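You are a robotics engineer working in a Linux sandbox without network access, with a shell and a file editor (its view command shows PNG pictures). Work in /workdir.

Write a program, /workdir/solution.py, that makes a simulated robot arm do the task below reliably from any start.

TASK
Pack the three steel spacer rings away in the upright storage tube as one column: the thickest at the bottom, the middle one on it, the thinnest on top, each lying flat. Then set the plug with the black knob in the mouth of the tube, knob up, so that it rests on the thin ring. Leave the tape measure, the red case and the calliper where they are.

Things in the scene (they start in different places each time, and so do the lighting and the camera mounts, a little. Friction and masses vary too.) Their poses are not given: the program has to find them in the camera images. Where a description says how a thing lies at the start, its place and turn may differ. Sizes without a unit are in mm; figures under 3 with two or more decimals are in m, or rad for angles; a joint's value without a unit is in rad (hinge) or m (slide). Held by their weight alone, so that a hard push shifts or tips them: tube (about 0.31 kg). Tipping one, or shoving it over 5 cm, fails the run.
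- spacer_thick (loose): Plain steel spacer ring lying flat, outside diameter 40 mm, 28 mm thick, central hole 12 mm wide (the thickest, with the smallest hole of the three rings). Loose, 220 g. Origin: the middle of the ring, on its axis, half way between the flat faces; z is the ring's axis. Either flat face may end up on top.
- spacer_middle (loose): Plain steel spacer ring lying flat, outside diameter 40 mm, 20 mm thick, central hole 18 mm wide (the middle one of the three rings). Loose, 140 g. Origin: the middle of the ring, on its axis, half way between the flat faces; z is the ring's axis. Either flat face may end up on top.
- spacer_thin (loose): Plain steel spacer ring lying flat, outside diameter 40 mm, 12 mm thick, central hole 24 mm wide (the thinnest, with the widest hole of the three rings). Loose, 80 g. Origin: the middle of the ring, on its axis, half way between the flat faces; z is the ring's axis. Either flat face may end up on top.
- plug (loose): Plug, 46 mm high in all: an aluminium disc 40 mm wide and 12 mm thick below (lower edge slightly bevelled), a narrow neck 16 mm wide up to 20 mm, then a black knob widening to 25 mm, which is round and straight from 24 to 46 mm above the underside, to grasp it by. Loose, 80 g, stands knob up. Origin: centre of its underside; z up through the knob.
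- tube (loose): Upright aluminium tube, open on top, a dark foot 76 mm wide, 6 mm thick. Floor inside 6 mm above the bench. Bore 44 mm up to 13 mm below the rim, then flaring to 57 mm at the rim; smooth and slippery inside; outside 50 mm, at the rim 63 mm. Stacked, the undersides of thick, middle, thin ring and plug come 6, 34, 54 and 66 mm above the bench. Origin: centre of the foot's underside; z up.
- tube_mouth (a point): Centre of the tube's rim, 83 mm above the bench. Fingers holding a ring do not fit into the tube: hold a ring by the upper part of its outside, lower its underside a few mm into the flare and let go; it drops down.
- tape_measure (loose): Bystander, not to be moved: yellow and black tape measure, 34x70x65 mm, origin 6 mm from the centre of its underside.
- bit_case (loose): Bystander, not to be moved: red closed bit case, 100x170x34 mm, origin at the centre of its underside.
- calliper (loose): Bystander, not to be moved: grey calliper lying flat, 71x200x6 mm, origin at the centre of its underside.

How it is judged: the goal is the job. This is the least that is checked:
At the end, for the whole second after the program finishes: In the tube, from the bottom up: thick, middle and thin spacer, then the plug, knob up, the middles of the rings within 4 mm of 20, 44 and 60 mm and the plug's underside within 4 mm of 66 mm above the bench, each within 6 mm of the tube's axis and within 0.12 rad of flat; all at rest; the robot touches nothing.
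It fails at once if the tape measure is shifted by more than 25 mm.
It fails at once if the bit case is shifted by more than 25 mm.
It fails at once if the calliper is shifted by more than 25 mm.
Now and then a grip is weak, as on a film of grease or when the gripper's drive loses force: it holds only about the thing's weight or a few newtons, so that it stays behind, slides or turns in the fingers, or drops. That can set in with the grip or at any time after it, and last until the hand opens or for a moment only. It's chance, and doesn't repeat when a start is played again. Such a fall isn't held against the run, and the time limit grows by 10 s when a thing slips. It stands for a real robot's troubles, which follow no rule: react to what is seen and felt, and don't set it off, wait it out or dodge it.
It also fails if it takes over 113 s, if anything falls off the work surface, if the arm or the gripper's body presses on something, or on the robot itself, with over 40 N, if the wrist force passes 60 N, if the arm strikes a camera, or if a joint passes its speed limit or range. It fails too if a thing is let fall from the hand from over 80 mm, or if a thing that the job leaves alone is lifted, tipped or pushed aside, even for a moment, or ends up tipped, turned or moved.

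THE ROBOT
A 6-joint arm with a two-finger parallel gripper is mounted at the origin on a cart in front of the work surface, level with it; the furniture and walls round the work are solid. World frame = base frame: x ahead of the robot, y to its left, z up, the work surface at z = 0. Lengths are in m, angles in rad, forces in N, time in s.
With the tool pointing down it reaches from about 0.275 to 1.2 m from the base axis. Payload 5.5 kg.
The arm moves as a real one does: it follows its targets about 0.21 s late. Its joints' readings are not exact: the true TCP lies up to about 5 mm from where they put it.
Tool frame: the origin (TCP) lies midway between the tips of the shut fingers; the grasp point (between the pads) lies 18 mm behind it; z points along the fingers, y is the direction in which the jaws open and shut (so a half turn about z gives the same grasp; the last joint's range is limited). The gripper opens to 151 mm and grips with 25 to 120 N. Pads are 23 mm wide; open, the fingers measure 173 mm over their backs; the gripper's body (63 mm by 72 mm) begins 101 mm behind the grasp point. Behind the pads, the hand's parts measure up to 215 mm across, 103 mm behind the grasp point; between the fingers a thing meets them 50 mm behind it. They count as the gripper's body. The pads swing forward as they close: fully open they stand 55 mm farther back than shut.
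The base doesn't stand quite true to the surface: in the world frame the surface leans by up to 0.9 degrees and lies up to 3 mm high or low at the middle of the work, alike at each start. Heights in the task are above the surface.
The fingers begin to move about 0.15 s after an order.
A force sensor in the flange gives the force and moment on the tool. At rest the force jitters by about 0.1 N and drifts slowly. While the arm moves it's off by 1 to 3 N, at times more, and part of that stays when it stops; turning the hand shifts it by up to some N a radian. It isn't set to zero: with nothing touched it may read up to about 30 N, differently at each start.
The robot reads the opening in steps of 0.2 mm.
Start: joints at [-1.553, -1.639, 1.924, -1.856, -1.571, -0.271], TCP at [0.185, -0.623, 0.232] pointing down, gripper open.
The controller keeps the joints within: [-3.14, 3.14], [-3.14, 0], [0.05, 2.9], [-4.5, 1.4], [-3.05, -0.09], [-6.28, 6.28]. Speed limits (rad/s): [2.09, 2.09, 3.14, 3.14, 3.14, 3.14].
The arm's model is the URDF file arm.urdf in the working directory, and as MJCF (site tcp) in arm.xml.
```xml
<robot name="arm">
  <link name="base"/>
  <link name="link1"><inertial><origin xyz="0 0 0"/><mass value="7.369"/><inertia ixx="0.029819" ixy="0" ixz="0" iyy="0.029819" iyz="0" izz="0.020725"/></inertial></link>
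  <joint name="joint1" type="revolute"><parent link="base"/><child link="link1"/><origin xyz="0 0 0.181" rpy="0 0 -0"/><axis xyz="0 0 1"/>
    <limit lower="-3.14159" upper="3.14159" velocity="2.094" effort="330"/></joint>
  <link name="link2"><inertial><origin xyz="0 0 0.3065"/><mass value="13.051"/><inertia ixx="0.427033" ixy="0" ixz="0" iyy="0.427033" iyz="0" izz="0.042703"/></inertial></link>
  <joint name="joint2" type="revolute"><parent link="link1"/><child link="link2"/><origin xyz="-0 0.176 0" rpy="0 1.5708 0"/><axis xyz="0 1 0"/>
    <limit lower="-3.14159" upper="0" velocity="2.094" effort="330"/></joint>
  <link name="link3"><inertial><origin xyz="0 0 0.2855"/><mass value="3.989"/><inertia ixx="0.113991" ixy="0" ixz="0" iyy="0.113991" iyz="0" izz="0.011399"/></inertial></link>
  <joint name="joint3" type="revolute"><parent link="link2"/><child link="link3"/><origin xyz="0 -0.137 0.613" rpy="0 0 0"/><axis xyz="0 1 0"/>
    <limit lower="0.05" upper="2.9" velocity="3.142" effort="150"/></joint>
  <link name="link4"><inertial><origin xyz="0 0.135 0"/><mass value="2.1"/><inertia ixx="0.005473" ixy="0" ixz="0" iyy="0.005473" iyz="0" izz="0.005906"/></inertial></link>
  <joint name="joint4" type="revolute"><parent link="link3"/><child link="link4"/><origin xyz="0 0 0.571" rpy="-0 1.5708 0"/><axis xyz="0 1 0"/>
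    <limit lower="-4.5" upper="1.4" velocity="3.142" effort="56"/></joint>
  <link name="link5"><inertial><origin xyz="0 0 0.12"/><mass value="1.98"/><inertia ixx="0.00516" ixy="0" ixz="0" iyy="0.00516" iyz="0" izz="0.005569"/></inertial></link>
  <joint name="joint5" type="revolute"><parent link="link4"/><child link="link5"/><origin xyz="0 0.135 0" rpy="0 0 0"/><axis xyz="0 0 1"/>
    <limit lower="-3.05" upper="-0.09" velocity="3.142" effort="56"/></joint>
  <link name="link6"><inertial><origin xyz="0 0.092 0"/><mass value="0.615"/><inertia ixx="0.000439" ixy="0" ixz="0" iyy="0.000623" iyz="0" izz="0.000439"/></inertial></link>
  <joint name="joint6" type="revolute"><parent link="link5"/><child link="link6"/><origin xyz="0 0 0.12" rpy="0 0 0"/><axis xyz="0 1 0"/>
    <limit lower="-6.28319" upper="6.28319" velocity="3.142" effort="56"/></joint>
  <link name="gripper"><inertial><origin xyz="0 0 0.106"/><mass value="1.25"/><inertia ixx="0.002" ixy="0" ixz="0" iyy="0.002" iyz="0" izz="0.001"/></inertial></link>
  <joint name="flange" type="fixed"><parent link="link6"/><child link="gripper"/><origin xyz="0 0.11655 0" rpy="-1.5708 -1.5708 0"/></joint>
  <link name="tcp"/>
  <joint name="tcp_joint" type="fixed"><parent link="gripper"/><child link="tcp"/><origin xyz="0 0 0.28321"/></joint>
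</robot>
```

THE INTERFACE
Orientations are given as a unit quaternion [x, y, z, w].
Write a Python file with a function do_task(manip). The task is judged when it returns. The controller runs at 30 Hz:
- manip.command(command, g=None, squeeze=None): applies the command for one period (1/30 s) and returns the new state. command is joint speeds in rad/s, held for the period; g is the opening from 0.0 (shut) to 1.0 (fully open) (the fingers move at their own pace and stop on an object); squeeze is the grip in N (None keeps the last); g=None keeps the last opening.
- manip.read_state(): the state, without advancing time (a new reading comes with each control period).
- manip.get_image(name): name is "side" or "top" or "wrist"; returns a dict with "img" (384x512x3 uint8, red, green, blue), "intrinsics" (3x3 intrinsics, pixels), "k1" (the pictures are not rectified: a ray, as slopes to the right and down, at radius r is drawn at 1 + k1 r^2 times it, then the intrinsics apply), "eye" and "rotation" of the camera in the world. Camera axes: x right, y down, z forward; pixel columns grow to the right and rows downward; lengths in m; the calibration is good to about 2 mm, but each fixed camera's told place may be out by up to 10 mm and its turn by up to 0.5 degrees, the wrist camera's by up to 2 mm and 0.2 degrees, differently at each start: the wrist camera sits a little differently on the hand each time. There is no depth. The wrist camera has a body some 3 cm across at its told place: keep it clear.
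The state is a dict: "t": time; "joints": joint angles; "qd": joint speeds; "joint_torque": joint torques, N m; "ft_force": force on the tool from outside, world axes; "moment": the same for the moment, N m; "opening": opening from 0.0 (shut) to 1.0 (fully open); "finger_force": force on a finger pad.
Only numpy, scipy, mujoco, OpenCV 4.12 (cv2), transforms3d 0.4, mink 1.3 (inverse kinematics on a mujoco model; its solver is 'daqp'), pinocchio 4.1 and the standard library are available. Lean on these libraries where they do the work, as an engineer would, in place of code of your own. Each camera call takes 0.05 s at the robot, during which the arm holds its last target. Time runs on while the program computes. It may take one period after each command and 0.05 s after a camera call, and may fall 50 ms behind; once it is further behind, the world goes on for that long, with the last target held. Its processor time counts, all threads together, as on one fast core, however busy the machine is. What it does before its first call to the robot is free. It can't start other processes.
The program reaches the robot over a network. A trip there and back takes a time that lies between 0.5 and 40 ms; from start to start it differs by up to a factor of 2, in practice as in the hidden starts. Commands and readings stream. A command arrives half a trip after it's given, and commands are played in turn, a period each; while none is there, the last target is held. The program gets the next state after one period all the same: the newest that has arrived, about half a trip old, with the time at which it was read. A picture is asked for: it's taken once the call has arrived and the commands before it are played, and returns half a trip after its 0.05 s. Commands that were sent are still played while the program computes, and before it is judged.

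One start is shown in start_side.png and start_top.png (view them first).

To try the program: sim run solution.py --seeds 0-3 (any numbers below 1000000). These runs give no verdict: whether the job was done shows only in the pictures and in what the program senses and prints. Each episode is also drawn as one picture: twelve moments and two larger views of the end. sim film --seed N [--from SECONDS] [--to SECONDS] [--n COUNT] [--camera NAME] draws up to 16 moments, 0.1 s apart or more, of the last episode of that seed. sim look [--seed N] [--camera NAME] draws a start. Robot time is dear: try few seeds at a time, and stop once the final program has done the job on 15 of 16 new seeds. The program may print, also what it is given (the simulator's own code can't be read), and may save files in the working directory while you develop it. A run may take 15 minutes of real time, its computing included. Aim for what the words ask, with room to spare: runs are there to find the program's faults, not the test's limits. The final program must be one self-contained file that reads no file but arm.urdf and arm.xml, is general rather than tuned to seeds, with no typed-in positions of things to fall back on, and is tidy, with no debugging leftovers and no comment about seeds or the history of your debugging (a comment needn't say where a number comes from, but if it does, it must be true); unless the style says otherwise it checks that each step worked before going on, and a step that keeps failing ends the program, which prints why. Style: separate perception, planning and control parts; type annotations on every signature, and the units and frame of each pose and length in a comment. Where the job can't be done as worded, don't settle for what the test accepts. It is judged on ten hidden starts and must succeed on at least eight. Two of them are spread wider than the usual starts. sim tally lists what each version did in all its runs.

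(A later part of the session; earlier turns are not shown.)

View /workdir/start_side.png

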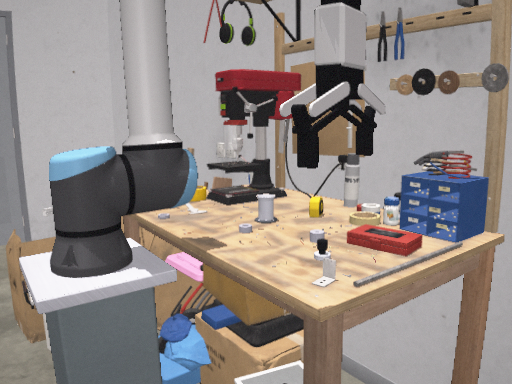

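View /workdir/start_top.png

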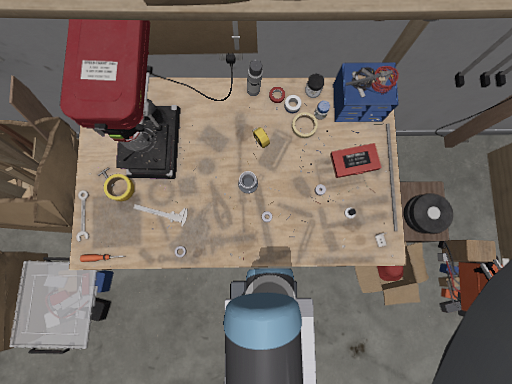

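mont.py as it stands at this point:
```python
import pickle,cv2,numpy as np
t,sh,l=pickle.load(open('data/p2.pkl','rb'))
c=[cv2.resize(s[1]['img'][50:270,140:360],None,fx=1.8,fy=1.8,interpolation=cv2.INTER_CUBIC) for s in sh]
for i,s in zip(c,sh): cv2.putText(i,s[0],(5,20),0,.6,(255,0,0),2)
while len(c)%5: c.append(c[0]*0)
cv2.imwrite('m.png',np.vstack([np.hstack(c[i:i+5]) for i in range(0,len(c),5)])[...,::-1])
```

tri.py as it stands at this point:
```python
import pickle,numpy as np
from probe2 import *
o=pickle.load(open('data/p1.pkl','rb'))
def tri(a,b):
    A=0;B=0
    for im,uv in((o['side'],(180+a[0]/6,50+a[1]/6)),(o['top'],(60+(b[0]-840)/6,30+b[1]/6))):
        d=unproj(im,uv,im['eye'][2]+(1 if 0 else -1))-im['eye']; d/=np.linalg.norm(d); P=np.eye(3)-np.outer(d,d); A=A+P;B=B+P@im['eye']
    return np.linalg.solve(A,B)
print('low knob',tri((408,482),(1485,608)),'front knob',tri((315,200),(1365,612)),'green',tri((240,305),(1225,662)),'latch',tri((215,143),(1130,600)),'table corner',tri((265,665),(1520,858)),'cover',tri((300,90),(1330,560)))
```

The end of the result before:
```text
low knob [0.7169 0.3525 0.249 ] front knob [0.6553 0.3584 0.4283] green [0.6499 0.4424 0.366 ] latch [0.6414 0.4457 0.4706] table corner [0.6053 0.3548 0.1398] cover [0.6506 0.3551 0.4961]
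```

```bash
cd /workdir; python - <<'E'
import cv2,numpy as np,pickle
for s in range(0,48,2):
    i=cv2.imread(f'looks/top_{s}.png').astype('f4')[130:250,190:330]; B,G,R=cv2.split(i)
    c=(R-B)/(R+B+10); g=(R-G)/(R+G+10); med=np.median(c); m=(c<med-.13)&(R>90)
    print(s,np.percentile(c,[4,50,97]).round(3),np.percentile(c[m],[10,50,80]).round(3),np.percentile(g,[4,50,97]).round(3),np.median(R))
t,sh,l=pickle.load(open('data/p2.pkl','rb'))
for n,im,s in sh[::2]:
    R,G,B=cv2.split(im['img'].astype('f4')); c=(R-B)/(R+B+10); print(n,np.histogram(c[:190,100:400],np.arange(-.08,.26,.02))[0], np.median(c[350:370,100:130]))
E
```

```text
0 [0.008 0.123 0.155] [-0.038 -0.019 -0.013] [0.005 0.053 0.065] 164.0
2 [0.054 0.129 0.161] [-0.03  -0.011 -0.008] [0.026 0.055 0.068] 168.0
4 [0.003 0.119 0.149] [-0.04  -0.024 -0.018] [0.012 0.05  0.062] 181.0
6 [0.073 0.12  0.149] [-0.026 -0.018 -0.013] [0.036 0.055 0.067] 159.0
8 [0.047 0.14  0.17 ] [-0.029 -0.018 -0.003] [0.021 0.061 0.074] 183.0
10 [0.04  0.124 0.154] [-0.031 -0.019 -0.01 ] [0.025 0.057 0.069] 171.0
12 [0.003 0.117 0.149] [-0.05  -0.027 -0.017] [0.003 0.05  0.063] 171.0
14 [0.014 0.126 0.158] [-0.03  -0.021 -0.015] [0.016 0.057 0.07 ] 173.0
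16 [0.063 0.12  0.153] [-0.037 -0.02  -0.013] [0.026 0.05  0.063] 174.0
18 [0.083 0.13  0.16 ] [-0.041 -0.026 -0.018] [0.036 0.056 0.069] 160.0
20 [0.008 0.126 0.161] [-0.025 -0.017 -0.007] [0.006 0.055 0.07 ] 147.0
22 [0.038 0.126 0.158] [-0.039 -0.021 -0.012] [0.024 0.058 0.071] 182.0
24 [0.039 0.122 0.153] [-0.043 -0.03  -0.016] [0.018 0.055 0.069] 169.0
26 [0.046 0.112 0.144] [-0.05  -0.033 -0.025] [0.022 0.049 0.062] 162.0
28 [-0.005  0.107  0.14 ] [-0.043 -0.034 -0.028] [0.    0.048 0.062] 168.0
30 [0.022 0.118 0.15 ] [-0.029 -0.021 -0.017] [0.017 0.054 0.067] 154.0
32 [0.    0.107 0.14 ] [-0.068 -0.035 -0.028] [0.003 0.045 0.058] 165.0
34 [0.075 0.135 0.164] [-0.008 -0.002  0.003] [0.035 0.059 0.071] 170.0
36 [0.088 0.134 0.163] [-0.026 -0.016 -0.01 ] [0.038 0.057 0.069] 172.0
38 [0.072 0.124 0.155] [-0.026 -0.016 -0.011] [0.032 0.055 0.067] 162.0
40 [0.03  0.117 0.148] [-0.031 -0.019 -0.015] [0.016 0.05  0.063] 166.0
42 [0.032 0.114 0.144] [-0.033 -0.025 -0.021] [0.021 0.05  0.062] 164.0
44 [0.015 0.135 0.169] [-0.019 -0.008 -0.004] [0.014 0.062 0.076] 156.0
46 [0.072 0.133 0.168] [-0.029 -0.014 -0.004] [0.032 0.058 0.072] 165.0
mid_13 [   37   138  2684   912   183    62    58    96   170  1260  8576 16974
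 14510  3938   234    33] -0.0051282053
thick_13 [   97   535  2349   947   587   111    67    65   178  1589  5442  9207
 16660  8855   944    67] -0.0049261083
plug_13 [  183  1460  1583  4476   389   114    79    71   302  1238  3829 10009
 17809 13706  1480    62] -0.005181347
tube_13 [  190  1450  1614  3265   293   169    96    72   956  3482  6170 10400
 16594 10088  1913    23] -0.0050251256
tube_13r [  181  1397  1337  2907   251   223   109    72   622  2777  5998 11700
 18072 10281   894    67] -0.005181347
thin_5 [    0     2   595   205    26    18    27   917  6824 10968 11131 10367
  7170  7909   820    12] -0.004878049
thin_up [    0     0    42    15     3     5    16  1116  8277 12531 11602 10495
  6934  5532   431     1] -0.004830918
thin_lift [    2     6    58   122   192    15    18   661  5716 10613 11229 10956
  8385  8129   847    27] -0.0049751243
thin_over2 [  135  1506  1499  2390   164    38    33    45   880  2848  4757  9935
 18737 11697  2276    12] -0.005076142
```

```bash
cd /workdir; python - <<'E'
import pickle,numpy as np,matplotlib
E
python - <<'E'
import pickle,numpy as np
np.set_printoptions(precision=3,suppress=True,linewidth=200)
t,sh,l=pickle.load(open('/workdir/data/p2.pkl','rb'))
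qd=np.array([s['qd'] for q,s in l]); T=np.array([s['t'] for q,s in l]); Q=np.array([q for q,s in l]); J=np.array([s['joints'] for q,s in l])
print(abs(qd).max(0),T[abs(qd).argmax(0)], abs(np.diff(Q,axis=0)).max(0)*30)
k=abs(qd[:,5]).argmax()
for i in range(k-25,k+40,2): print(T[i].round(3),(Q[i,5]-Q[i-1,5])*30,qd[i,5].round(3),(Q[i,5]-J[i,5]).round(4))
print(np.unique(np.diff(T).round(3),return_counts=True))
E
```

```text
[0.616 0.468 0.387 0.468 0.004 2.867] [12.142 22.533 33.942 32.025 30.242 21.367] [0.651 0.493 0.409 0.529 0.    3.663]
20.45 0.0 0.057 0.0066
20.517 0.0 0.033 0.0037
20.583 0.0 0.017 0.002
20.65 0.0 0.01 0.0011
20.8 -0.20765688515691938 0.003 -0.0077
20.867 -0.9156990791087738 -0.016 -0.0551
20.933 -1.8366862928559957 -0.17 -0.1567
21.0 -2.715084468895259 -0.542 -0.301
21.067 -3.3635019133333577 -1.114 -0.461
21.133 -3.6626893659970228 -1.762 -0.6053
21.2 -3.561540099160496 -2.281 -0.7095
21.267 -3.0770899127023243 -2.627 -0.7589
21.333 -2.294516992527584 -2.832 -0.7423
21.4 -1.3671417618659654 -2.833 -0.6578
21.467 -0.5164268570945769 -2.544 -0.5239
21.533 -0.03197722311464951 -2.023 -0.378
21.6 0.0021690078925019896 -1.408 -0.2631
21.667 0.010493477846273414 -0.885 -0.1866
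21.733 0.023592312818223188 -0.527 -0.1389
21.8 0.04011930992563639 -0.3 -0.1094
21.867 0.059058645049809844 -0.16 -0.0907
21.933 0.07962769040809087 -0.073 -0.0782
22.0 0.10116576656970716 -0.014 -0.069
22.067 0.12302428890059391 0.024 -0.0618
22.133 0.1444654319539214 0.059 -0.0554
22.2 0.16457613740937155 0.088 -0.0497
22.267 0.1822096134264936 0.113 -0.0445
22.333 0.19597479184596506 0.134 -0.0399
22.4 0.20430136228934415 0.153 -0.036
22.467 0.20560764749665894 0.171 -0.0332
22.533 0.19858215081087455 0.184 -0.0317
22.6 0.1825537903432778 0.192 -0.0319
22.667 0.1578762559781441 0.193 -0.0338
(array([0.033, 0.117, 0.125]), array([1020,   12,    4]))
Traceback (most recent call last):
  File "<stdin>", line 1, in <module>
ModuleNotFoundError: No module named 'matplotlib'
```

```bash
cd /workdir; cat > solution.py <<'E'
"""Pack three spacer rings into the storage tube and close it with the plug.

Lengths are in m, angles in rad, forces in N, times in s. "World" is the robot's base frame,
"tool" the TCP frame (z along the fingers, y along the jaws' travel, wrist camera on +x).
"""
from __future__ import annotations

from dataclasses import dataclass, field, replace
from pathlib import Path
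from typing import Any, Callable, Iterable, Sequence

import cv2
import mink
import mujoco
import numpy as np
from numpy.typing import NDArray
from scipy import ndimage
from scipy.optimize import least_squares
from scipy.spatial.transform import Rotation

Array = NDArray[np.floating]
UP = np.array([0.0, 0.0, 1.0])  # world


class StepFailed(Exception):
    """A step did not work; the message says why."""


# ======================================================================================
# The things
# ======================================================================================

@dataclass(frozen=True)
class Shape:
    """A solid of revolution. Lengths in m; heights run along its axis from its underside."""

    name: str
    parts: tuple[tuple[float, float, float], ...]  # cylinders: radius, bottom, top
    hole: float = 0.0  # radius of the through hole
    grip_width: float = 0.0  # diameter where it is gripped
    grip_height: float = 0.0  # height of the fingertips when it is gripped
    seat: float = 0.0  # height of its underside above the bench once it is packed

    @property
    def height(self) -> float:
        return max(top for _, _, top in self.parts)

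    @property
    def radius(self) -> float:
        return max(radius for radius, _, _ in self.parts)


THICK = Shape("thick ring", ((0.020, 0.0, 0.028),), 0.006, 0.040, 0.0120, 0.006)
MIDDLE = Shape("middle ring", ((0.020, 0.0, 0.020),), 0.009, 0.040, 0.0090, 0.034)
THIN = Shape("thin ring", ((0.020, 0.0, 0.012),), 0.012, 0.040, 0.0055, 0.054)
PLUG = Shape("plug", ((0.020, 0.001, 0.012), (0.008, 0.012, 0.024), (0.0125, 0.024, 0.046)),
             0.0, 0.025, 0.0260, 0.066)
TUBE = Shape("tube", ((0.038, 0.0, 0.006), (0.025, 0.006, 0.082), (0.0315, 0.082, 0.083)))
LOAD = (THICK, MIDDLE, THIN, PLUG)  # in packing order
BORE_RADIUS = 0.022  # m


@dataclass(frozen=True)
class Body:
    """A shape at a pose."""

    shape: Shape
    base: Array  # centre of the underside, m, world
    axis: Array = field(default_factory=UP.copy)  # unit vector, world

    def ray_gap(self, eye: Array, rays: Array, parts: slice = slice(None)) -> Array:
        """By how much (m) each ray from `eye` (world) misses the solid; negative for a hit."""
        origin = eye - self.base
        origin_h, rays_h = origin @ self.axis, rays @ self.axis
        rays_h = np.where(np.abs(rays_h) < 1e-6, 1e-6, rays_h)
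        slope = rays / rays_h[..., None] - self.axis  # sideways travel per unit height
        start = origin - origin_h * (self.axis + slope)  # offset from the axis at height 0
        nearest = -np.sum(start * slope, -1) / (np.sum(slope * slope, -1) + 1e-12)

        def offset(height: Array | float) -> Array:
            return np.linalg.norm(start + slope * np.asarray(height)[..., None], axis=-1)

        gap = np.min([offset(np.clip(nearest, bottom, top)) - radius
                      for radius, bottom, top in self.shape.parts[parts]], axis=0)
        if self.shape.hole:
            through = self.shape.hole - np.maximum(offset(0.0), offset(self.shape.height))
            gap = np.maximum(gap, through)
        return gap


# ======================================================================================
# Perception
# ======================================================================================

GRID = 0.001  # m, cell size of rectified patches
OUTLINE_SHRINK = 0.0004  # m, by how much the outlines in a wrist picture lie inside the solids


class View:
    """One picture with its camera.

    Hard shadows cross everything, so things are told from the bench by hue alone: `warmth`,
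    (R - B) / (R + B), is near 0 on metal and well above it on wood, lit or shaded.
    """

    def __init__(self, shot: dict[str, Any], on_wrist: bool) -> None:
        self.rgb = np.asarray(shot["img"], np.float32)
        self.eye = np.asarray(shot["eye"], float)  # m, world
        self.rotation = Rotation.from_quat(shot["rotation"]).as_matrix()  # camera to world
        self.intrinsics = np.asarray(shot["intrinsics"], float)
        self.k1 = float(shot["k1"])
        red, _, blue = cv2.split(self.rgb)
        self.light = self.rgb.max(axis=2)
        warmth = (red - blue) / (red + blue + 10.0)
        if on_wrist:  # the hand's grey links, low in the picture, show the tint of the light
            grey = (np.abs(warmth) < 0.045) & (self.light > 50)
            tint = np.median(warmth[-80:][grey[-80:]])
        else:  # the wood does
            tint = np.median(warmth[(warmth > 0.07) & (warmth < 0.2) & (self.light > 120)]) - 0.13
        self.warmth = warmth - np.float32(tint)
        self.dark = np.clip((55.0 - self.light) / 20.0, 0, 1)
        self.metal = np.maximum(np.clip((0.06 - self.warmth) / 0.06, 0, 1), self.light < 22)

    def pixels(self, points: Array) -> Array:
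        """Pixel (column, row) of world points (m)."""
        local = (points - self.eye) @ self.rotation
        slopes = local[..., :2] / local[..., 2:]
        radius2 = np.minimum(np.sum(slopes**2, -1, keepdims=True), 1.0)
        return slopes * (1 + self.k1 * radius2) * np.diag(self.intrinsics)[:2] + self.intrinsics[:2, 2]

    def rays(self, pixels: Array) -> Array:
        """World directions of the rays through (n, 2) pixels."""
        slopes = cv2.undistortPoints(np.asarray(pixels, float)[:, None], self.intrinsics,
                                     np.array([self.k1, 0, 0, 0]))[:, 0]
        return np.c_[slopes, np.ones(len(slopes))] @ self.rotation.T

    def sample(self, channel: Array, points: Array) -> Array:
        """Values of a per-pixel channel at a 2D array of world points (m); 0 out of view."""
        return cv2.remap(channel, self.pixels(points).astype(np.float32), None, cv2.INTER_LINEAR)

    def outline(self, centre: Array, reach: float) -> Array:
        """Rays (world) along the borders of the wood within `reach` (m) of `centre` (m, world)."""
        mask = (self.metal > 0.5).astype(np.uint8)
        contours, _ = cv2.findContours(mask, cv2.RETR_LIST, cv2.CHAIN_APPROX_NONE)
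        points = np.vstack(contours)[:, 0]
        limit = reach * self.intrinsics[0, 0] / np.linalg.norm(centre - self.eye)
        points = points[np.linalg.norm(points - self.pixels(centre), axis=1) < limit]
        if not len(points):
            return np.empty((0, 3))
        smooth = cv2.GaussianBlur(mask.astype(np.float32), (0, 0), 1.5)
        inward = np.stack([cv2.Sobel(smooth, cv2.CV_32F, 1, 0), cv2.Sobel(smooth, cv2.CV_32F, 0, 1)], -1)
        outward = -inward[points[:, 1], points[:, 0]]
        outward /= np.linalg.norm(outward, axis=1, keepdims=True) + 1e-9
        # R - B grows linearly with a pixel's share of wood, so its rise marks the edge.
        steps = np.arange(-1.75, 2.8, 0.25)  # pixels
        line = (points[:, None] + steps[:, None] * outward[:, None]).astype(np.float32)
        wood = cv2.remap(1.03 * self.rgb[..., 0] - self.rgb[..., 2], line, None, cv2.INTER_LINEAR)
        rise = np.diff(wood, axis=1)
        rise = np.maximum(rise - 0.3 * rise.max(axis=1, keepdims=True), 0) + 1e-9
        shift = rise @ (steps[1:] - 0.125) / rise.sum(axis=1)
        return self.rays(points + outward * shift[:, None])


def level_grid(centre: Array, half: float, cell: float = GRID) -> Array:
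    """A level square of world points (m) round `centre`; rows run along x, columns along y."""
    steps = np.arange(-round(half / cell), round(half / cell) + 1) * cell
    x, y = np.meshgrid(steps, steps, indexing="ij")
    return centre + np.stack([x, y, np.zeros_like(x)], -1)


def match(view: View, guess: Body, search: float) -> tuple[Body, float]:
    """Slide `guess` up to `search` (m) over the bench; the best place and its score (1 is perfect)."""
    shape = guess.shape
    centre = guess.base + guess.axis * shape.height / 2
    half = np.hypot(shape.radius, shape.height / 2) + 0.008
    rays = level_grid(centre, half) - view.eye
    blur = 0.4 * np.linalg.norm(centre - view.eye) / view.intrinsics[0, 0] / GRID

    def drawn(inside: Array) -> Array:
        return cv2.GaussianBlur(inside.astype(np.float32), (0, 0), blur)

    solid = guess.ray_gap(view.eye, rays) < 0
    window = (ndimage.distance_transform_edt(~solid) * GRID < 0.006) | ndimage.binary_fill_holes(solid)
    pairs = [(view.metal, drawn(solid))]
    if shape is not TUBE:
        knob = guess.ray_gap(view.eye, rays, slice(-1, None)) < 0
        pairs.append((view.dark, drawn(knob & (shape is PLUG))))
    area = level_grid(centre, half + search)
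    error = sum(cv2.matchTemplate(view.sample(seen, area), expected, cv2.TM_SQDIFF,
                                  mask=window.astype(np.float32)) for seen, expected in pairs)
    best = np.array(np.unravel_index(np.argmin(error), error.shape))
    shift = (best - (np.array(error.shape) - 1) / 2) * GRID
    return replace(guess, base=guess.base + np.r_[shift, 0.0]), float(1 - error.min() / solid.sum())


def fit_outline(views: Sequence[View], pose: Callable[[Array], Body], count: int,
                gates: Sequence[float] = (0.003, 0.0015, 0.001)) -> tuple[Array, float]:
    """Fit the `count` parameters (m, starting at 0) of `pose` to the outlines in the views.

    Outline points count within each of `gates` (m) in turn. Returns the parameters and the
    share of the body's girth that was found, in the worst view.
    """
    values = np.zeros(count)
    body = pose(values)
    centre = body.base + body.axis * body.shape.height / 2
    outlines = [view.outline(centre, body.shape.radius + body.shape.height / 3 + 0.01) for view in views]

    def gaps(trial: Array, rays: Sequence[Array]) -> list[Array]:
        posed = pose(trial)
        return [posed.ray_gap(view.eye, r) + OUTLINE_SHRINK for view, r in zip(views, rays)]

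    for gate in gates:
        near = [r[np.abs(gap) < gate] for r, gap in zip(outlines, gaps(values, outlines))]
        if min(map(len, near)) < 20:
            return values, 0.0
        values = least_squares(lambda trial: np.concatenate(gaps(trial, near)) * 1e3, values, x_scale=1e-3,
                               loss="cauchy", f_scale=gate * 300, ftol=1e-4, max_nfev=15).x
    girth = 2 * np.pi * (body.shape.radius + body.shape.hole)
    return values, min(np.sum(np.abs(gap) < 0.0007) * np.linalg.norm(centre - view.eye)
                       / view.intrinsics[0, 0] / girth for view, gap in zip(views, gaps(values, outlines)))


def refine(views: Sequence[View], guess: Body, free_height: bool = True) -> tuple[Body, float]:
    """The position that fits the outlines in wrist views, and the share of the outline found."""
    sight = guess.base - views[0].eye
    moves = np.array([[1, 0, 0], [0, 1, 0], sight / sight[2]])[:3 if free_height else 2]

    def pose(values: Array) -> Body:
        return replace(guess, base=guess.base + values @ moves)

    values, found = fit_outline(views, pose, len(moves))
    return pose(values), found


class Survey:
    """The bench as the top camera shows it: where things may be, and what is in the way."""

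    CELL = 0.003  # m
    CENTRE = np.array([0.6, 0.0, 0.015])  # m, world: middle of the mapped area
    HALF = 0.66  # m, half the side of the mapped area
    REACH = (0.31, 0.86)  # m, from the base axis: where things are looked for

    def __init__(self, view: View) -> None:
        self.view = view
        self.points = level_grid(self.CENTRE, self.HALF, self.CELL)
        warmth = view.sample(view.warmth, self.points)
        metal = view.sample(view.metal, self.points)
        wood = (metal < 0.5) & (warmth < 0.24)
        labels, _ = ndimage.label(self._opened(wood, 0.015))
        bench = labels == np.argmax(np.bincount(labels[labels > 0]))
        hull = cv2.convexHull(cv2.findNonZero(bench.astype(np.uint8)))
        self.bench = cv2.fillConvexPoly(np.zeros(bench.shape, np.uint8), hull, 1) > 0
        self.clutter = self._opened(~wood & self.bench, 0.009)
        self.bulky = self._opened(self.clutter, 0.11)
        self.spots = self._spots(metal)

    def _disc(self, width: float) -> Array:
        size = int(round(width / self.CELL)) | 1
        return cv2.getStructuringElement(cv2.MORPH_ELLIPSE, (size, size))

    def _opened(self, mask: Array, width: float) -> Array:
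        """The mask without its parts narrower than `width` (m)."""
        return cv2.morphologyEx(mask.astype(np.uint8), cv2.MORPH_OPEN, self._disc(width)) > 0

    def _spots(self, metal: Array) -> Array:
        """Centres (m, world) of the compact patches of metal within reach."""
        def mean(width: float) -> Array:
            disc = self._disc(width).astype(np.float32)
            return cv2.filter2D(metal, -1, disc / disc.sum())

        distance = np.linalg.norm(self.points[..., :2], axis=-1)
        allowed = self.bench & (distance > self.REACH[0]) & (distance < self.REACH[1])
        contrast = np.maximum(mean(0.040) - mean(0.064), mean(0.076) - mean(0.120))
        peaks = (contrast == ndimage.maximum_filter(contrast, 11)) & (contrast > 0.18) & allowed
        return self.points[peaks]

    def candidates(self, shape: Shape) -> list[tuple[Body, float]]:
        """Places where the shape may stand, with their scores, the likeliest first."""
        found = [match(self.view, Body(shape, spot * [1, 1, 0]), 0.012) for spot in self.spots]
        return sorted((item for item in found if item[1] > 0.3), key=lambda item: -item[1])


# ======================================================================================
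# Planning
# ======================================================================================

FULL_OPENING = 0.151  # m
FINGER_LINK = 0.080  # m, length of the links on which the pads swing
APPROACH_OPENING = 0.062  # m
CAMERA_OFFSET = 0.083  # m, tool x
LOOK_BACK = 0.070  # m, along tool -x: brings the wrist camera nearly over a thing
TRAVEL_HEIGHT = 0.122  # m, of the TCP above the bench
RIM_CLEARANCE = 0.0025  # m, of the fingertips above the rim when they let go


@dataclass(frozen=True)
class Pose:
    """A pose of the tool, pointing down."""

    position: Array  # TCP, m, world
    yaw: float  # rad, heading of tool x in the world

    @property
    def rotation(self) -> Array:
        """Tool to world."""
        return Rotation.from_euler("z", self.yaw).as_matrix() @ np.diag([1.0, -1.0, -1.0])

    def at_height(self, z: float) -> Pose:
        """The same pose with the TCP at world height `z` (m)."""
        return replace(self, position=np.r_[self.position[:2], z])

    def backed(self, distance: float) -> Pose:
        """The same pose moved by `distance` (m) along tool -x."""
        return replace(self, position=self.position - distance * self.rotation[:, 0])

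    def polar(self) -> Array:
        """Distance (m) and bearing (rad) from the base axis, height (m), yaw off the bearing (rad)."""
        x, y, z = self.position
        return np.array([np.hypot(x, y), np.arctan2(y, x), z, self.yaw - np.arctan2(y, x)])

    @staticmethod
    def from_polar(polar: Array) -> Pose:
        distance, bearing, z, turn = polar
        return Pose(np.array([distance * np.cos(bearing), distance * np.sin(bearing), z]), bearing + turn)


def tip_setback(opening: float) -> float:
    """How far (m) the fingertips stand behind the TCP at an opening (m)."""
    return FINGER_LINK - float(np.sqrt(FINGER_LINK**2 - (opening / 2) ** 2))


def choose_yaw(survey: Survey, spot: Array, radius: float, preferred_turn: float) -> float:
    """The yaw (rad, world) with the most room round a thing of `radius` at `spot` (m, world, as surveyed).

    `preferred_turn` (rad) is the yaw off the bearing to stay close to.
    """
    offsets = survey.points[..., :2] - spot[:2]
    distance = np.linalg.norm(offsets, axis=-1)
    around = (distance > radius + 0.006) & (distance < 0.25)
    clutter, bulky = offsets[survey.clutter & around], offsets[survey.bulky & around]
    probes = (  # obstacles, tool x and y of a part of the hand (m), room wanted (m), weight
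        (clutter, 0.0, 0.036, 0.035, 6.0), (clutter, 0.0, -0.036, 0.035, 6.0),  # fingertips
        (clutter, 0.0, 0.055, 0.040, 2.0), (clutter, 0.0, -0.055, 0.040, 2.0),  # knuckles
        (clutter, 0.030, 0.0, 0.030, 1.0),  # line of sight
        (bulky, CAMERA_OFFSET, 0.0, 0.070, 6.0),  # camera
        (bulky, -LOOK_BACK, 0.0, 0.110, 6.0),  # wrist, while looking
    )
    bearing = np.arctan2(spot[1], spot[0])

    def cost(turn: float) -> float:
        rotation = Pose(spot, bearing + turn).rotation[:2, :2]
        total = 0.03 * (turn - preferred_turn) ** 2 + 0.02 * turn**2
        for obstacles, x, y, wanted, weight in probes:
            room = np.linalg.norm(obstacles - rotation @ [x, y], axis=1).min(initial=wanted)
            total += weight * (1 - room / wanted) ** 2
        return total

    return bearing + min(np.radians(np.arange(-100, 101, 10)), key=cost)


def plan_path(start: Pose, goals: Sequence[Pose], period: float, pace: float) -> list[Pose]:
    """Poses, one per `period` (s), through the goals with rounded corners; `pace` scales the speed.

    Legs run straight in polar coordinates, which keeps the hand away from the base.
    """
    corners = np.array([pose.polar() for pose in (start, *goals)])
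    legs = np.diff(corners, axis=0)
    lengths = np.sqrt(legs[:, 0] ** 2 + (legs[:, 1] * corners[1:, 0]) ** 2 + legs[:, 2] ** 2)
    durations = np.max([lengths / 0.30, np.sqrt(lengths / 0.22), np.abs(legs[:, 1]) / 0.7,
                        np.abs(legs[:, 3]) / 1.1, np.sqrt(np.abs(legs[:, 3]) / 1.5)], axis=0) / pace + period
    overlaps = 0.35 * np.minimum(durations[:-1], durations[1:])
    starts = np.r_[0.0, np.cumsum(durations[:-1] - overlaps)]
    times = np.arange(1, np.ceil((starts[-1] + durations[-1]) / period) + 1) * period
    phase = np.clip((times[:, None] - starts) / durations, 0, 1)
    progress = phase**3 * (10 - 15 * phase + 6 * phase**2)
    return [Pose.from_polar(polar) for polar in corners[0] + progress @ legs]


# ======================================================================================
# Control
# ======================================================================================

class Robot:
    """Moves the tool and the fingers, and takes pictures."""

    PERIOD = 1 / 30  # s
    SPEED_LIMITS = 0.85 * np.array([2.09, 2.09, 3.14, 3.14, 3.14, 3.14])  # rad/s

    def __init__(self, manip: Any) -> None:
        model = mujoco.MjModel.from_xml_path(str(Path(__file__).with_name("arm.xml")))
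        self.kinematics = mink.Configuration(model)
        self.tcp_task = mink.FrameTask("tcp", "site", position_cost=1.0, orientation_cost=1.0)
        self.manip = manip
        self.state = manip.read_state()
        self.joints = np.array(self.state["joints"], float)  # rad, commanded
        self.target = self.pose()
        self.jaws, self.squeeze = 1.0, 40.0  # commanded: share of the full opening; N

    def pose(self) -> Pose:
        """The tool's pose by the joint readings."""
        self.kinematics.update(np.asarray(self.state["joints"], float))
        frame = self.kinematics.get_transform_frame_to_world("tcp", "site").as_matrix()
        return Pose(frame[:3, 3].copy(), float(np.arctan2(frame[1, 0], frame[0, 0])))

    @property
    def opening(self) -> float:
        """Gap between the pads, m."""
        return self.state["opening"] * FULL_OPENING

    def step(self, pose: Pose) -> None:
        """Command `pose` for one period."""
        self.kinematics.update(self.joints)
        self.tcp_task.set_target(mink.SE3.from_rotation_and_translation(
            mink.SO3.from_matrix(pose.rotation), pose.position))
        speeds = mink.solve_ik(self.kinematics, [self.tcp_task], self.PERIOD, "daqp", damping=1e-6)
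        speeds /= max(1.0, np.max(np.abs(speeds) / self.SPEED_LIMITS))
        self.state = self.manip.command(speeds, g=self.jaws, squeeze=self.squeeze)
        self.joints = self.joints + speeds * self.PERIOD
        self.target = pose

    def hold(self, duration: float) -> None:
        """Stay for `duration` (s)."""
        for _ in range(round(duration / self.PERIOD)):
            self.step(self.target)

    def move(self, *goals: Pose, pace: float = 1.0, stop: Callable[[], bool] = lambda: False) -> bool:
        """Move through the goals and come to rest; False if `stop` cut the move short."""
        for pose in plan_path(self.target, goals, self.PERIOD, pace):
            self.step(pose)
            if stop():
                return False
        for _ in range(20):
            self.step(self.target)
            if stop():
                return False
            if np.linalg.norm(self.pose().position - self.target.position) < 0.0004:
                break
        return True

    def move_guarded(self, goal: Pose, pace: float, limit: float = 8.0) -> bool:
        """Move down to `goal`; on meeting more than `limit` (N), spring back up and return False."""
        rest = np.array(self.state["ft_force"])
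        if self.move(goal, pace=pace, stop=lambda: np.linalg.norm(self.state["ft_force"] - rest) > limit):
            return True
        here = self.pose().position
        self.step(replace(self.target, position=here + 0.003 * UP))
        self.hold(0.3)
        return False

    def set_opening(self, opening: float) -> None:
        """Start the fingers towards an opening (m)."""
        self.jaws = opening / FULL_OPENING

    def wait_for_fingers(self) -> None:
        """Stay until the fingers have stopped."""
        self.hold(0.3)
        for _ in range(45):
            before = self.opening
            self.hold(0.1)
            if abs(self.opening - before) < 0.0005:
                break

    def look(self, camera: str = "wrist") -> View:
        return View(self.manip.get_image(camera), on_wrist=camera == "wrist")


# ======================================================================================
# The job
# ======================================================================================

class Packer:
    def __init__(self, robot: Robot) -> None:
        self.robot = robot
        self.survey = Survey(robot.look("top"))
        self.bench_z = 0.0

    def log(self, text: str) -> None:
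        print(f"[{self.robot.state['t']:5.1f} s] {text}")

    def hover(self, spot: Array, yaw: float) -> Pose:
        return Pose(np.r_[spot[:2], self.bench_z + TRAVEL_HEIGHT], yaw)

    def find(self, shape: Shape) -> tuple[Body, float, View]:
        robot = self.robot
        for guess, top_score in self.survey.candidates(shape)[:4]:
            yaw = choose_yaw(self.survey, guess.base, shape.radius, robot.target.polar()[3])
            robot.set_opening(APPROACH_OPENING)
            robot.move(self.hover(guess.base, yaw).backed(LOOK_BACK))
            view = robot.look()
            guess = replace(guess, base=np.r_[guess.base[:2], self.bench_z])
            found = [match(view, replace(guess, shape=s), 0.03) for s in ((TUBE,) if shape is TUBE else LOAD)]
            body, score = max(found, key=lambda item: item[1])
            self.log(f"{shape.name} top {top_score:.2f} yaw {yaw:.2f} wrist {[round(s,2) for _,s in found]} {(body.base-guess.base).round(4)}")
            if body.shape is shape and score > 0.7:
                return body, yaw, view
        raise StepFailed(f"the {shape.name} was not found")

    def run(self) -> None:
        robot = self.robot
        tube, tube_yaw, far = self.find(TUBE)
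        tube, q0 = refine([far], tube)
        robot.move(self.hover(tube.base, tube_yaw))
        tube2, q = refine([far, robot.look()], tube)
        self.log(f"tube {tube.base.round(4)} {q0:.2f} {tube2.base.round(4)} {q:.2f}")
        tube = tube2
        self.bench_z = tube.base[2]
        for shape in LOAD:
            body, yaw, far = self.find(shape)
            body0, q0 = refine([far], body)
            above = self.hover(body0.base, yaw)
            robot.move(above, above.at_height(body0.base[2] + shape.height + 0.008))
            body, q = refine([far, robot.look()], body0)
            self.log(f"{shape.name} {body0.base.round(4)} {q0:.2f} {body.base.round(4)} {q:.2f}")
            drop = shape.grip_height - tip_setback(shape.grip_width - 0.003)
            grasp = Pose(body.base + drop * UP, yaw)
            robot.set_opening(shape.grip_width + 0.012)
            ok = robot.move_guarded(grasp, 0.7)
            robot.look()
            robot.set_opening(0.0)
            robot.wait_for_fingers()
            robot.look()
            self.log(f"grip {ok} {robot.opening:.4f} {robot.state['finger_force']:.1f}")
            over = self.hover(tube.base, tube_yaw)
            robot.move(grasp.at_height(over.position[2]), over.backed(LOOK_BACK))
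            view = robot.look()
            tool = robot.pose()
            held, q = refine([view], Body(shape, tool.position - drop * UP), free_height=False)
            offset = tool.rotation.T @ (held.base - tool.position)
            tube, q2 = refine([view], tube, free_height=False)
            self.log(f"held {offset.round(4)} {q:.2f} {robot.opening:.4f} {robot.state['finger_force']:.1f} tube {tube.base.round(4)} {q2:.2f}")
            if robot.opening < 0.01:
                robot.hold(1.0); robot.look(); robot.look("top"); robot.look("side")
                raise StepFailed("dropped")
            under = max(TUBE.height + RIM_CLEARANCE - shape.grip_height, shape.seat + 0.004)
            release = Pose(tube.base + under * UP - over.rotation @ offset, tube_yaw)
            robot.move(release.at_height(over.position[2]), release.at_height(release.position[2] + 0.012))
            robot.look()
            ok = robot.move_guarded(release, 0.5)
            robot.look()
            self.log(f"release {ok} {robot.opening:.4f} {robot.state['finger_force']:.1f}")
            robot.set_opening(APPROACH_OPENING)
            robot.wait_for_fingers()
            robot.move(over)
            robot.look()
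            robot.move(over.backed(LOOK_BACK))
            robot.look()


def do_task(manip: Any) -> None:
    try:
        Packer(Robot(manip)).run()
    except StepFailed as failure:
        print(f"Giving up: {failure}")
E
cat > dev.py <<'E'
import sys,pickle,time,os,numpy as np
sys.path.insert(0,'/workdir')
import solution
class Rec:
    def __init__(s,m):
        s.m=m; s.st=None; s.name=None
    def put(s,x):
        s.buf.append(x)
    def read_state(s):
        s.st=s.m.read_state(); s.buf=[]; return s.st
    def command(s,c,g=None,squeeze=None):
        s.st=s.m.command(c,g=g,squeeze=squeeze); s.put(('s',s.st,g)); return s.st
    def get_image(s,n):
        im=s.m.get_image(n)
        if s.name is None: s.name='%08d'%(abs(im['eye'][0])*1e8); print('rec',s.name); s.f=open('/workdir/data/r%s.pkl'%s.name,'wb')
        s.put(('i',n,im,s.st)); pickle.dump(s.buf,s.f); s.f.flush(); s.buf=[]; return im
def do_task(m):
    r=Rec(m)
    try: solution.do_task(r)
    finally: pickle.dump(r.buf,r.f); r.f.close()
E
cat > util.py <<'E'
import pickle,cv2,numpy as np,glob,os
def load(n):
    f=open(n if '/' in n else f'data/r{n}.pkl','rb'); L=[]
    try:
        while 1: L+=pickle.load(f)
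    except EOFError: pass
    return [x[1:] for x in L if x[0]=='i'],[x[1:] for x in L if x[0]=='s']
def mont(c,w,fn='m.png'):
    c=list(c)
    while len(c)%w: c.append(c[0]*0)
    a=np.vstack([np.hstack(c[i:i+w]) for i in range(0,len(c),w)]); cv2.imwrite(fn,a[...,::-1] if a.ndim==3 else a)
if __name__=='__main__':
    import sys
    I,S=load(sys.argv[1]); t0,t1=(float(sys.argv[2]),float(sys.argv[3])) if len(sys.argv)>2 else (0,999)
    c=[]
    for n,im,s in I:
        if t0<=s['t']<=t1:
            a=im['img'][10:290,130:370].copy() if n=='wrist' else im['img'][40:320,140:380].copy(); cv2.putText(a,'%.1f'%s['t'],(3,15),0,.5,(255,0,0),1); c.append(a)
    if len(c)<=15: mont([cv2.resize(a,None,fx=1.6,fy=1.6,interpolation=cv2.INTER_CUBIC) for a in c],5)
    else: mont(c,8)
E
cat > t_top.py <<'E'
import pickle,cv2,numpy as np,time
from solution import *
from util import mont
o=pickle.load(open('data/p1.pkl','rb'))['top']
C=[]
for s in range(48):
    o['img']=cv2.imread(f'looks/top_{s}.png')[...,::-1].copy()
    t=time.process_time(); S=Survey(View(o,False)); t1=time.process_time(); out=[]; im=o['img'].copy()
    for sh in (TUBE,*LOAD):
        c=S.candidates(sh); out.append(' '.join('%.2f'%x[1] for x in c[:3]).ljust(14)); 
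        if c: u=S.view.pixels(c[0][0].base).astype(int); cv2.putText(im,{TUBE:'T',THICK:'1',MIDDLE:'2',THIN:'3',PLUG:'P'}[sh],tuple(u+[6,0]),0,.4,(255,0,0),1)
    print(s,len(S.spots),' | '.join(out),'%.2f %.2f'%(t1-t,time.process_time()-t1)); C.append(im[120:270,150:390])
mont(C,8)
E
python t_top.py
```

View /workdir/m.png

```text
0 26 0.98 0.86 0.86 | 0.96 0.83 0.81 | 0.94 0.94 0.89 | 0.97 0.92 0.74 | 0.83 0.57 0.54 0.10 0.63
1 28 0.98 0.86 0.85 | 0.98 0.84 0.80 | 0.94 0.92 0.82 | 0.95 0.90 0.69 | 0.88 0.57 0.55 0.09 0.65
2 23 0.97 0.86 0.85 | 0.96 0.86 0.76 | 0.94 0.90 0.82 | 0.94 0.87 0.70 | 0.81 0.56 0.56 0.09 0.53
3 26 0.97 0.85 0.85 | 0.91 0.88 0.87 | 0.96 0.93 0.82 | 0.95 0.87 0.76 | 0.64 0.52 0.51 0.09 0.53
4 24 0.98 0.87 0.86 | 0.96 0.89 0.85 | 0.97 0.92 0.86 | 0.97 0.88 0.71 | 0.80 0.60 0.54 0.08 0.50
5 24 0.95 0.85 0.84 | 0.94 0.88 0.79 | 0.96 0.92 0.84 | 0.95 0.87 0.72 | 0.75 0.65 0.60 0.08 0.52
6 17 0.95 0.84 0.83 | 0.93 0.83 0.80 | 0.93 0.92 0.80 | 0.93 0.90 0.86 | 0.51 0.42 0.41 0.09 0.38
7 27 0.98 0.86 0.84 | 0.92 0.87 0.76 | 0.95 0.94 0.85 | 0.96 0.89 0.76 | 0.83 0.60 0.56 0.08 0.59
8 28 0.98 0.84 0.83 | 0.96 0.90 0.87 | 0.96 0.92 0.83 | 0.95 0.84 0.71 | 0.69 0.65 0.55 0.08 0.69
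9 27 0.96 0.85 0.85 | 0.96 0.91 0.82 | 0.96 0.91 0.87 | 0.96 0.82 0.71 | 0.65 0.58 0.50 0.09 0.63
10 21 0.94 0.85 0.84 | 0.96 0.85 0.79 | 0.94 0.93 0.88 | 0.96 0.89 0.76 | 0.55 0.50 0.45 0.08 0.45
11 24 0.99 0.86 0.85 | 0.98 0.91 0.81 | 0.98 0.94 0.87 | 0.97 0.87 0.73 | 0.86 0.57 0.55 0.08 0.52
12 24 0.97 0.82 0.81 | 0.95 0.88 0.86 | 0.96 0.94 0.83 | 0.94 0.87 0.75 | 0.66 0.55 0.48 0.09 0.57
13 15 0.94 0.86 0.69 | 0.94 0.90 0.80 | 0.97 0.92 0.82 | 0.95 0.89 0.80 | 0.52 0.45 0.38 0.09 0.36
14 28 0.99 0.86 0.85 | 0.97 0.89 0.80 | 0.97 0.93 0.84 | 0.95 0.89 0.71 | 0.85 0.56 0.45 0.08 0.65
15 15 0.84 0.84 0.84 | 0.94 0.84 0.79 | 0.95 0.94 0.80 | 0.94 0.92 0.85 | 0.52 0.42 0.41 0.09 0.36
16 24 0.95 0.86 0.85 | 0.93 0.86 0.85 | 0.94 0.92 0.79 | 0.92 0.86 0.74 | 0.72 0.60 0.54 0.08 0.55
17 14 0.88 0.85 0.85 | 0.97 0.88 0.85 | 0.97 0.95 0.91 | 0.94 0.92 0.90 | 0.54 0.45 0.44 0.08 0.32
18 25 0.95 0.87 0.86 | 0.96 0.87 0.77 | 0.95 0.93 0.85 | 0.95 0.86 0.72 | 0.82 0.57 0.55 0.08 0.53
19 19 0.94 0.86 0.86 | 0.93 0.80 0.80 | 0.91 0.90 0.78 | 0.93 0.87 0.71 | 0.76 0.60 0.53 0.08 0.43
20 22 0.97 0.86 0.85 | 0.98 0.89 0.87 | 0.95 0.92 0.89 | 0.87 0.86 0.76 | 0.80 0.55 0.47 0.08 0.51
21 23 0.84 0.83 0.82 | 0.93 0.84 0.76 | 0.93 0.91 0.81 | 0.93 0.88 0.86 | 0.55 0.53 0.50 0.09 0.59
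22 24 0.96 0.86 0.86 | 0.96 0.84 0.82 | 0.94 0.92 0.85 | 0.96 0.87 0.74 | 0.69 0.60 0.55 0.09 0.53
23 26 0.95 0.87 0.86 | 0.97 0.89 0.77 | 0.96 0.92 0.86 | 0.97 0.88 0.72 | 0.90 0.62 0.57 0.08 0.59
24 29 0.95 0.85 0.84 | 0.91 0.91 0.86 | 0.98 0.91 0.83 | 0.94 0.88 0.76 | 0.64 0.55 0.54 0.08 0.68
25 16 0.85 0.70 0.60 | 0.90 0.89 0.84 | 0.96 0.92 0.83 | 0.93 0.86 0.78 | 0.51 0.44 0.42 0.09 0.38
26 14 0.96 0.84 0.65 | 0.98 0.89 0.79 | 0.96 0.94 0.83 | 0.94 0.87 0.82 | 0.55 0.47 0.47 0.09 0.34
27 24 0.95 0.85 0.84 | 0.95 0.90 0.77 | 0.97 0.91 0.84 | 0.96 0.87 0.70 | 0.83 0.55 0.55 0.09 0.58
28 25 0.98 0.79 0.65 | 0.96 0.88 0.80 | 0.96 0.93 0.81 | 0.96 0.91 0.77 | 0.73 0.53 0.46 0.09 0.58
29 25 0.98 0.86 0.86 | 0.97 0.89 0.79 | 0.96 0.93 0.88 | 0.97 0.88 0.70 | 0.88 0.55 0.52 0.08 0.58
30 21 0.92 0.86 0.86 | 0.95 0.89 0.78 | 0.96 0.92 0.89 | 0.96 0.87 0.75 | 0.63 0.61 0.55 0.09 0.51
31 25 0.98 0.87 0.86 | 0.94 0.89 0.88 | 0.95 0.91 0.87 | 0.95 0.86 0.70 | 0.64 0.56 0.55 0.09 0.62
32 23 0.98 0.82 0.80 | 0.94 0.85 0.76 | 0.95 0.91 0.84 | 0.96 0.92 0.73 | 0.83 0.56 0.46 0.09 0.61
33 24 0.97 0.77 0.75 | 0.95 0.83 0.77 | 0.92 0.92 0.88 | 0.96 0.87 0.73 | 0.82 0.55 0.43 0.09 0.58
34 12 0.87 0.75 0.55 | 0.96 0.76 0.73 | 0.93 0.88 0.83 | 0.95 0.92 0.83 | 0.54 0.38 0.34 0.10 0.32
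35 17 0.88 0.87 0.82 | 0.92 0.80 0.79 | 0.94 0.91 0.87 | 0.95 0.94 0.90 | 0.51 0.40 0.39 0.10 0.41
36 15 0.95 0.87 0.75 | 0.96 0.91 0.78 | 0.97 0.94 0.84 | 0.96 0.84 0.75 | 0.54 0.47 0.47 0.09 0.37
37 28 0.97 0.85 0.84 | 0.95 0.88 0.80 | 0.95 0.93 0.81 | 0.92 0.86 0.74 | 0.84 0.56 0.54 0.09 0.69
38 16 0.93 0.86 0.85 | 0.94 0.87 0.78 | 0.95 0.94 0.86 | 0.97 0.88 0.77 | 0.54 0.49 0.46 0.09 0.37
39 23 0.96 0.87 0.86 | 0.96 0.90 0.82 | 0.97 0.93 0.87 | 0.96 0.89 0.72 | 0.69 0.55 0.46 0.09 0.58
40 16 0.94 0.86 0.84 | 0.97 0.85 0.80 | 0.95 0.93 0.81 | 0.94 0.91 0.76 | 0.54 0.43 0.37 0.10 0.43
41 21 0.86 0.86 0.80 | 0.97 0.89 0.85 | 0.97 0.93 0.87 | 0.95 0.87 0.86 | 0.55 0.45 0.45 0.10 0.57
42 14 0.84 0.79 0.77 | 0.91 0.91 0.76 | 0.97 0.90 0.83 | 0.94 0.86 0.86 | 0.52 0.46 0.36 0.10 0.36
43 28 0.97 0.85 0.84 | 0.94 0.91 0.83 | 0.94 0.93 0.86 | 0.95 0.89 0.75 | 0.69 0.66 0.55 0.09 0.72
44 32 0.98 0.86 0.85 | 0.96 0.89 0.78 | 0.97 0.93 0.87 | 0.96 0.88 0.72 | 0.91 0.62 0.56 0.09 0.82
45 27 0.98 0.86 0.86 | 0.97 0.90 0.80 | 0.96 0.92 0.86 | 0.92 0.86 0.70 | 0.90 0.62 0.55 0.09 0.70
46 26 0.93 0.87 0.86 | 0.98 0.90 0.80 | 0.98 0.93 0.82 | 0.95 0.85 0.70 | 0.73 0.55 0.46 0.10 0.67
47 24 0.97 0.82 0.75 | 0.97 0.90 0.76 | 0.97 0.94 0.85 | 0.96 0.87 0.74 | 0.86 0.53 0.46 0.09 0.61
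```

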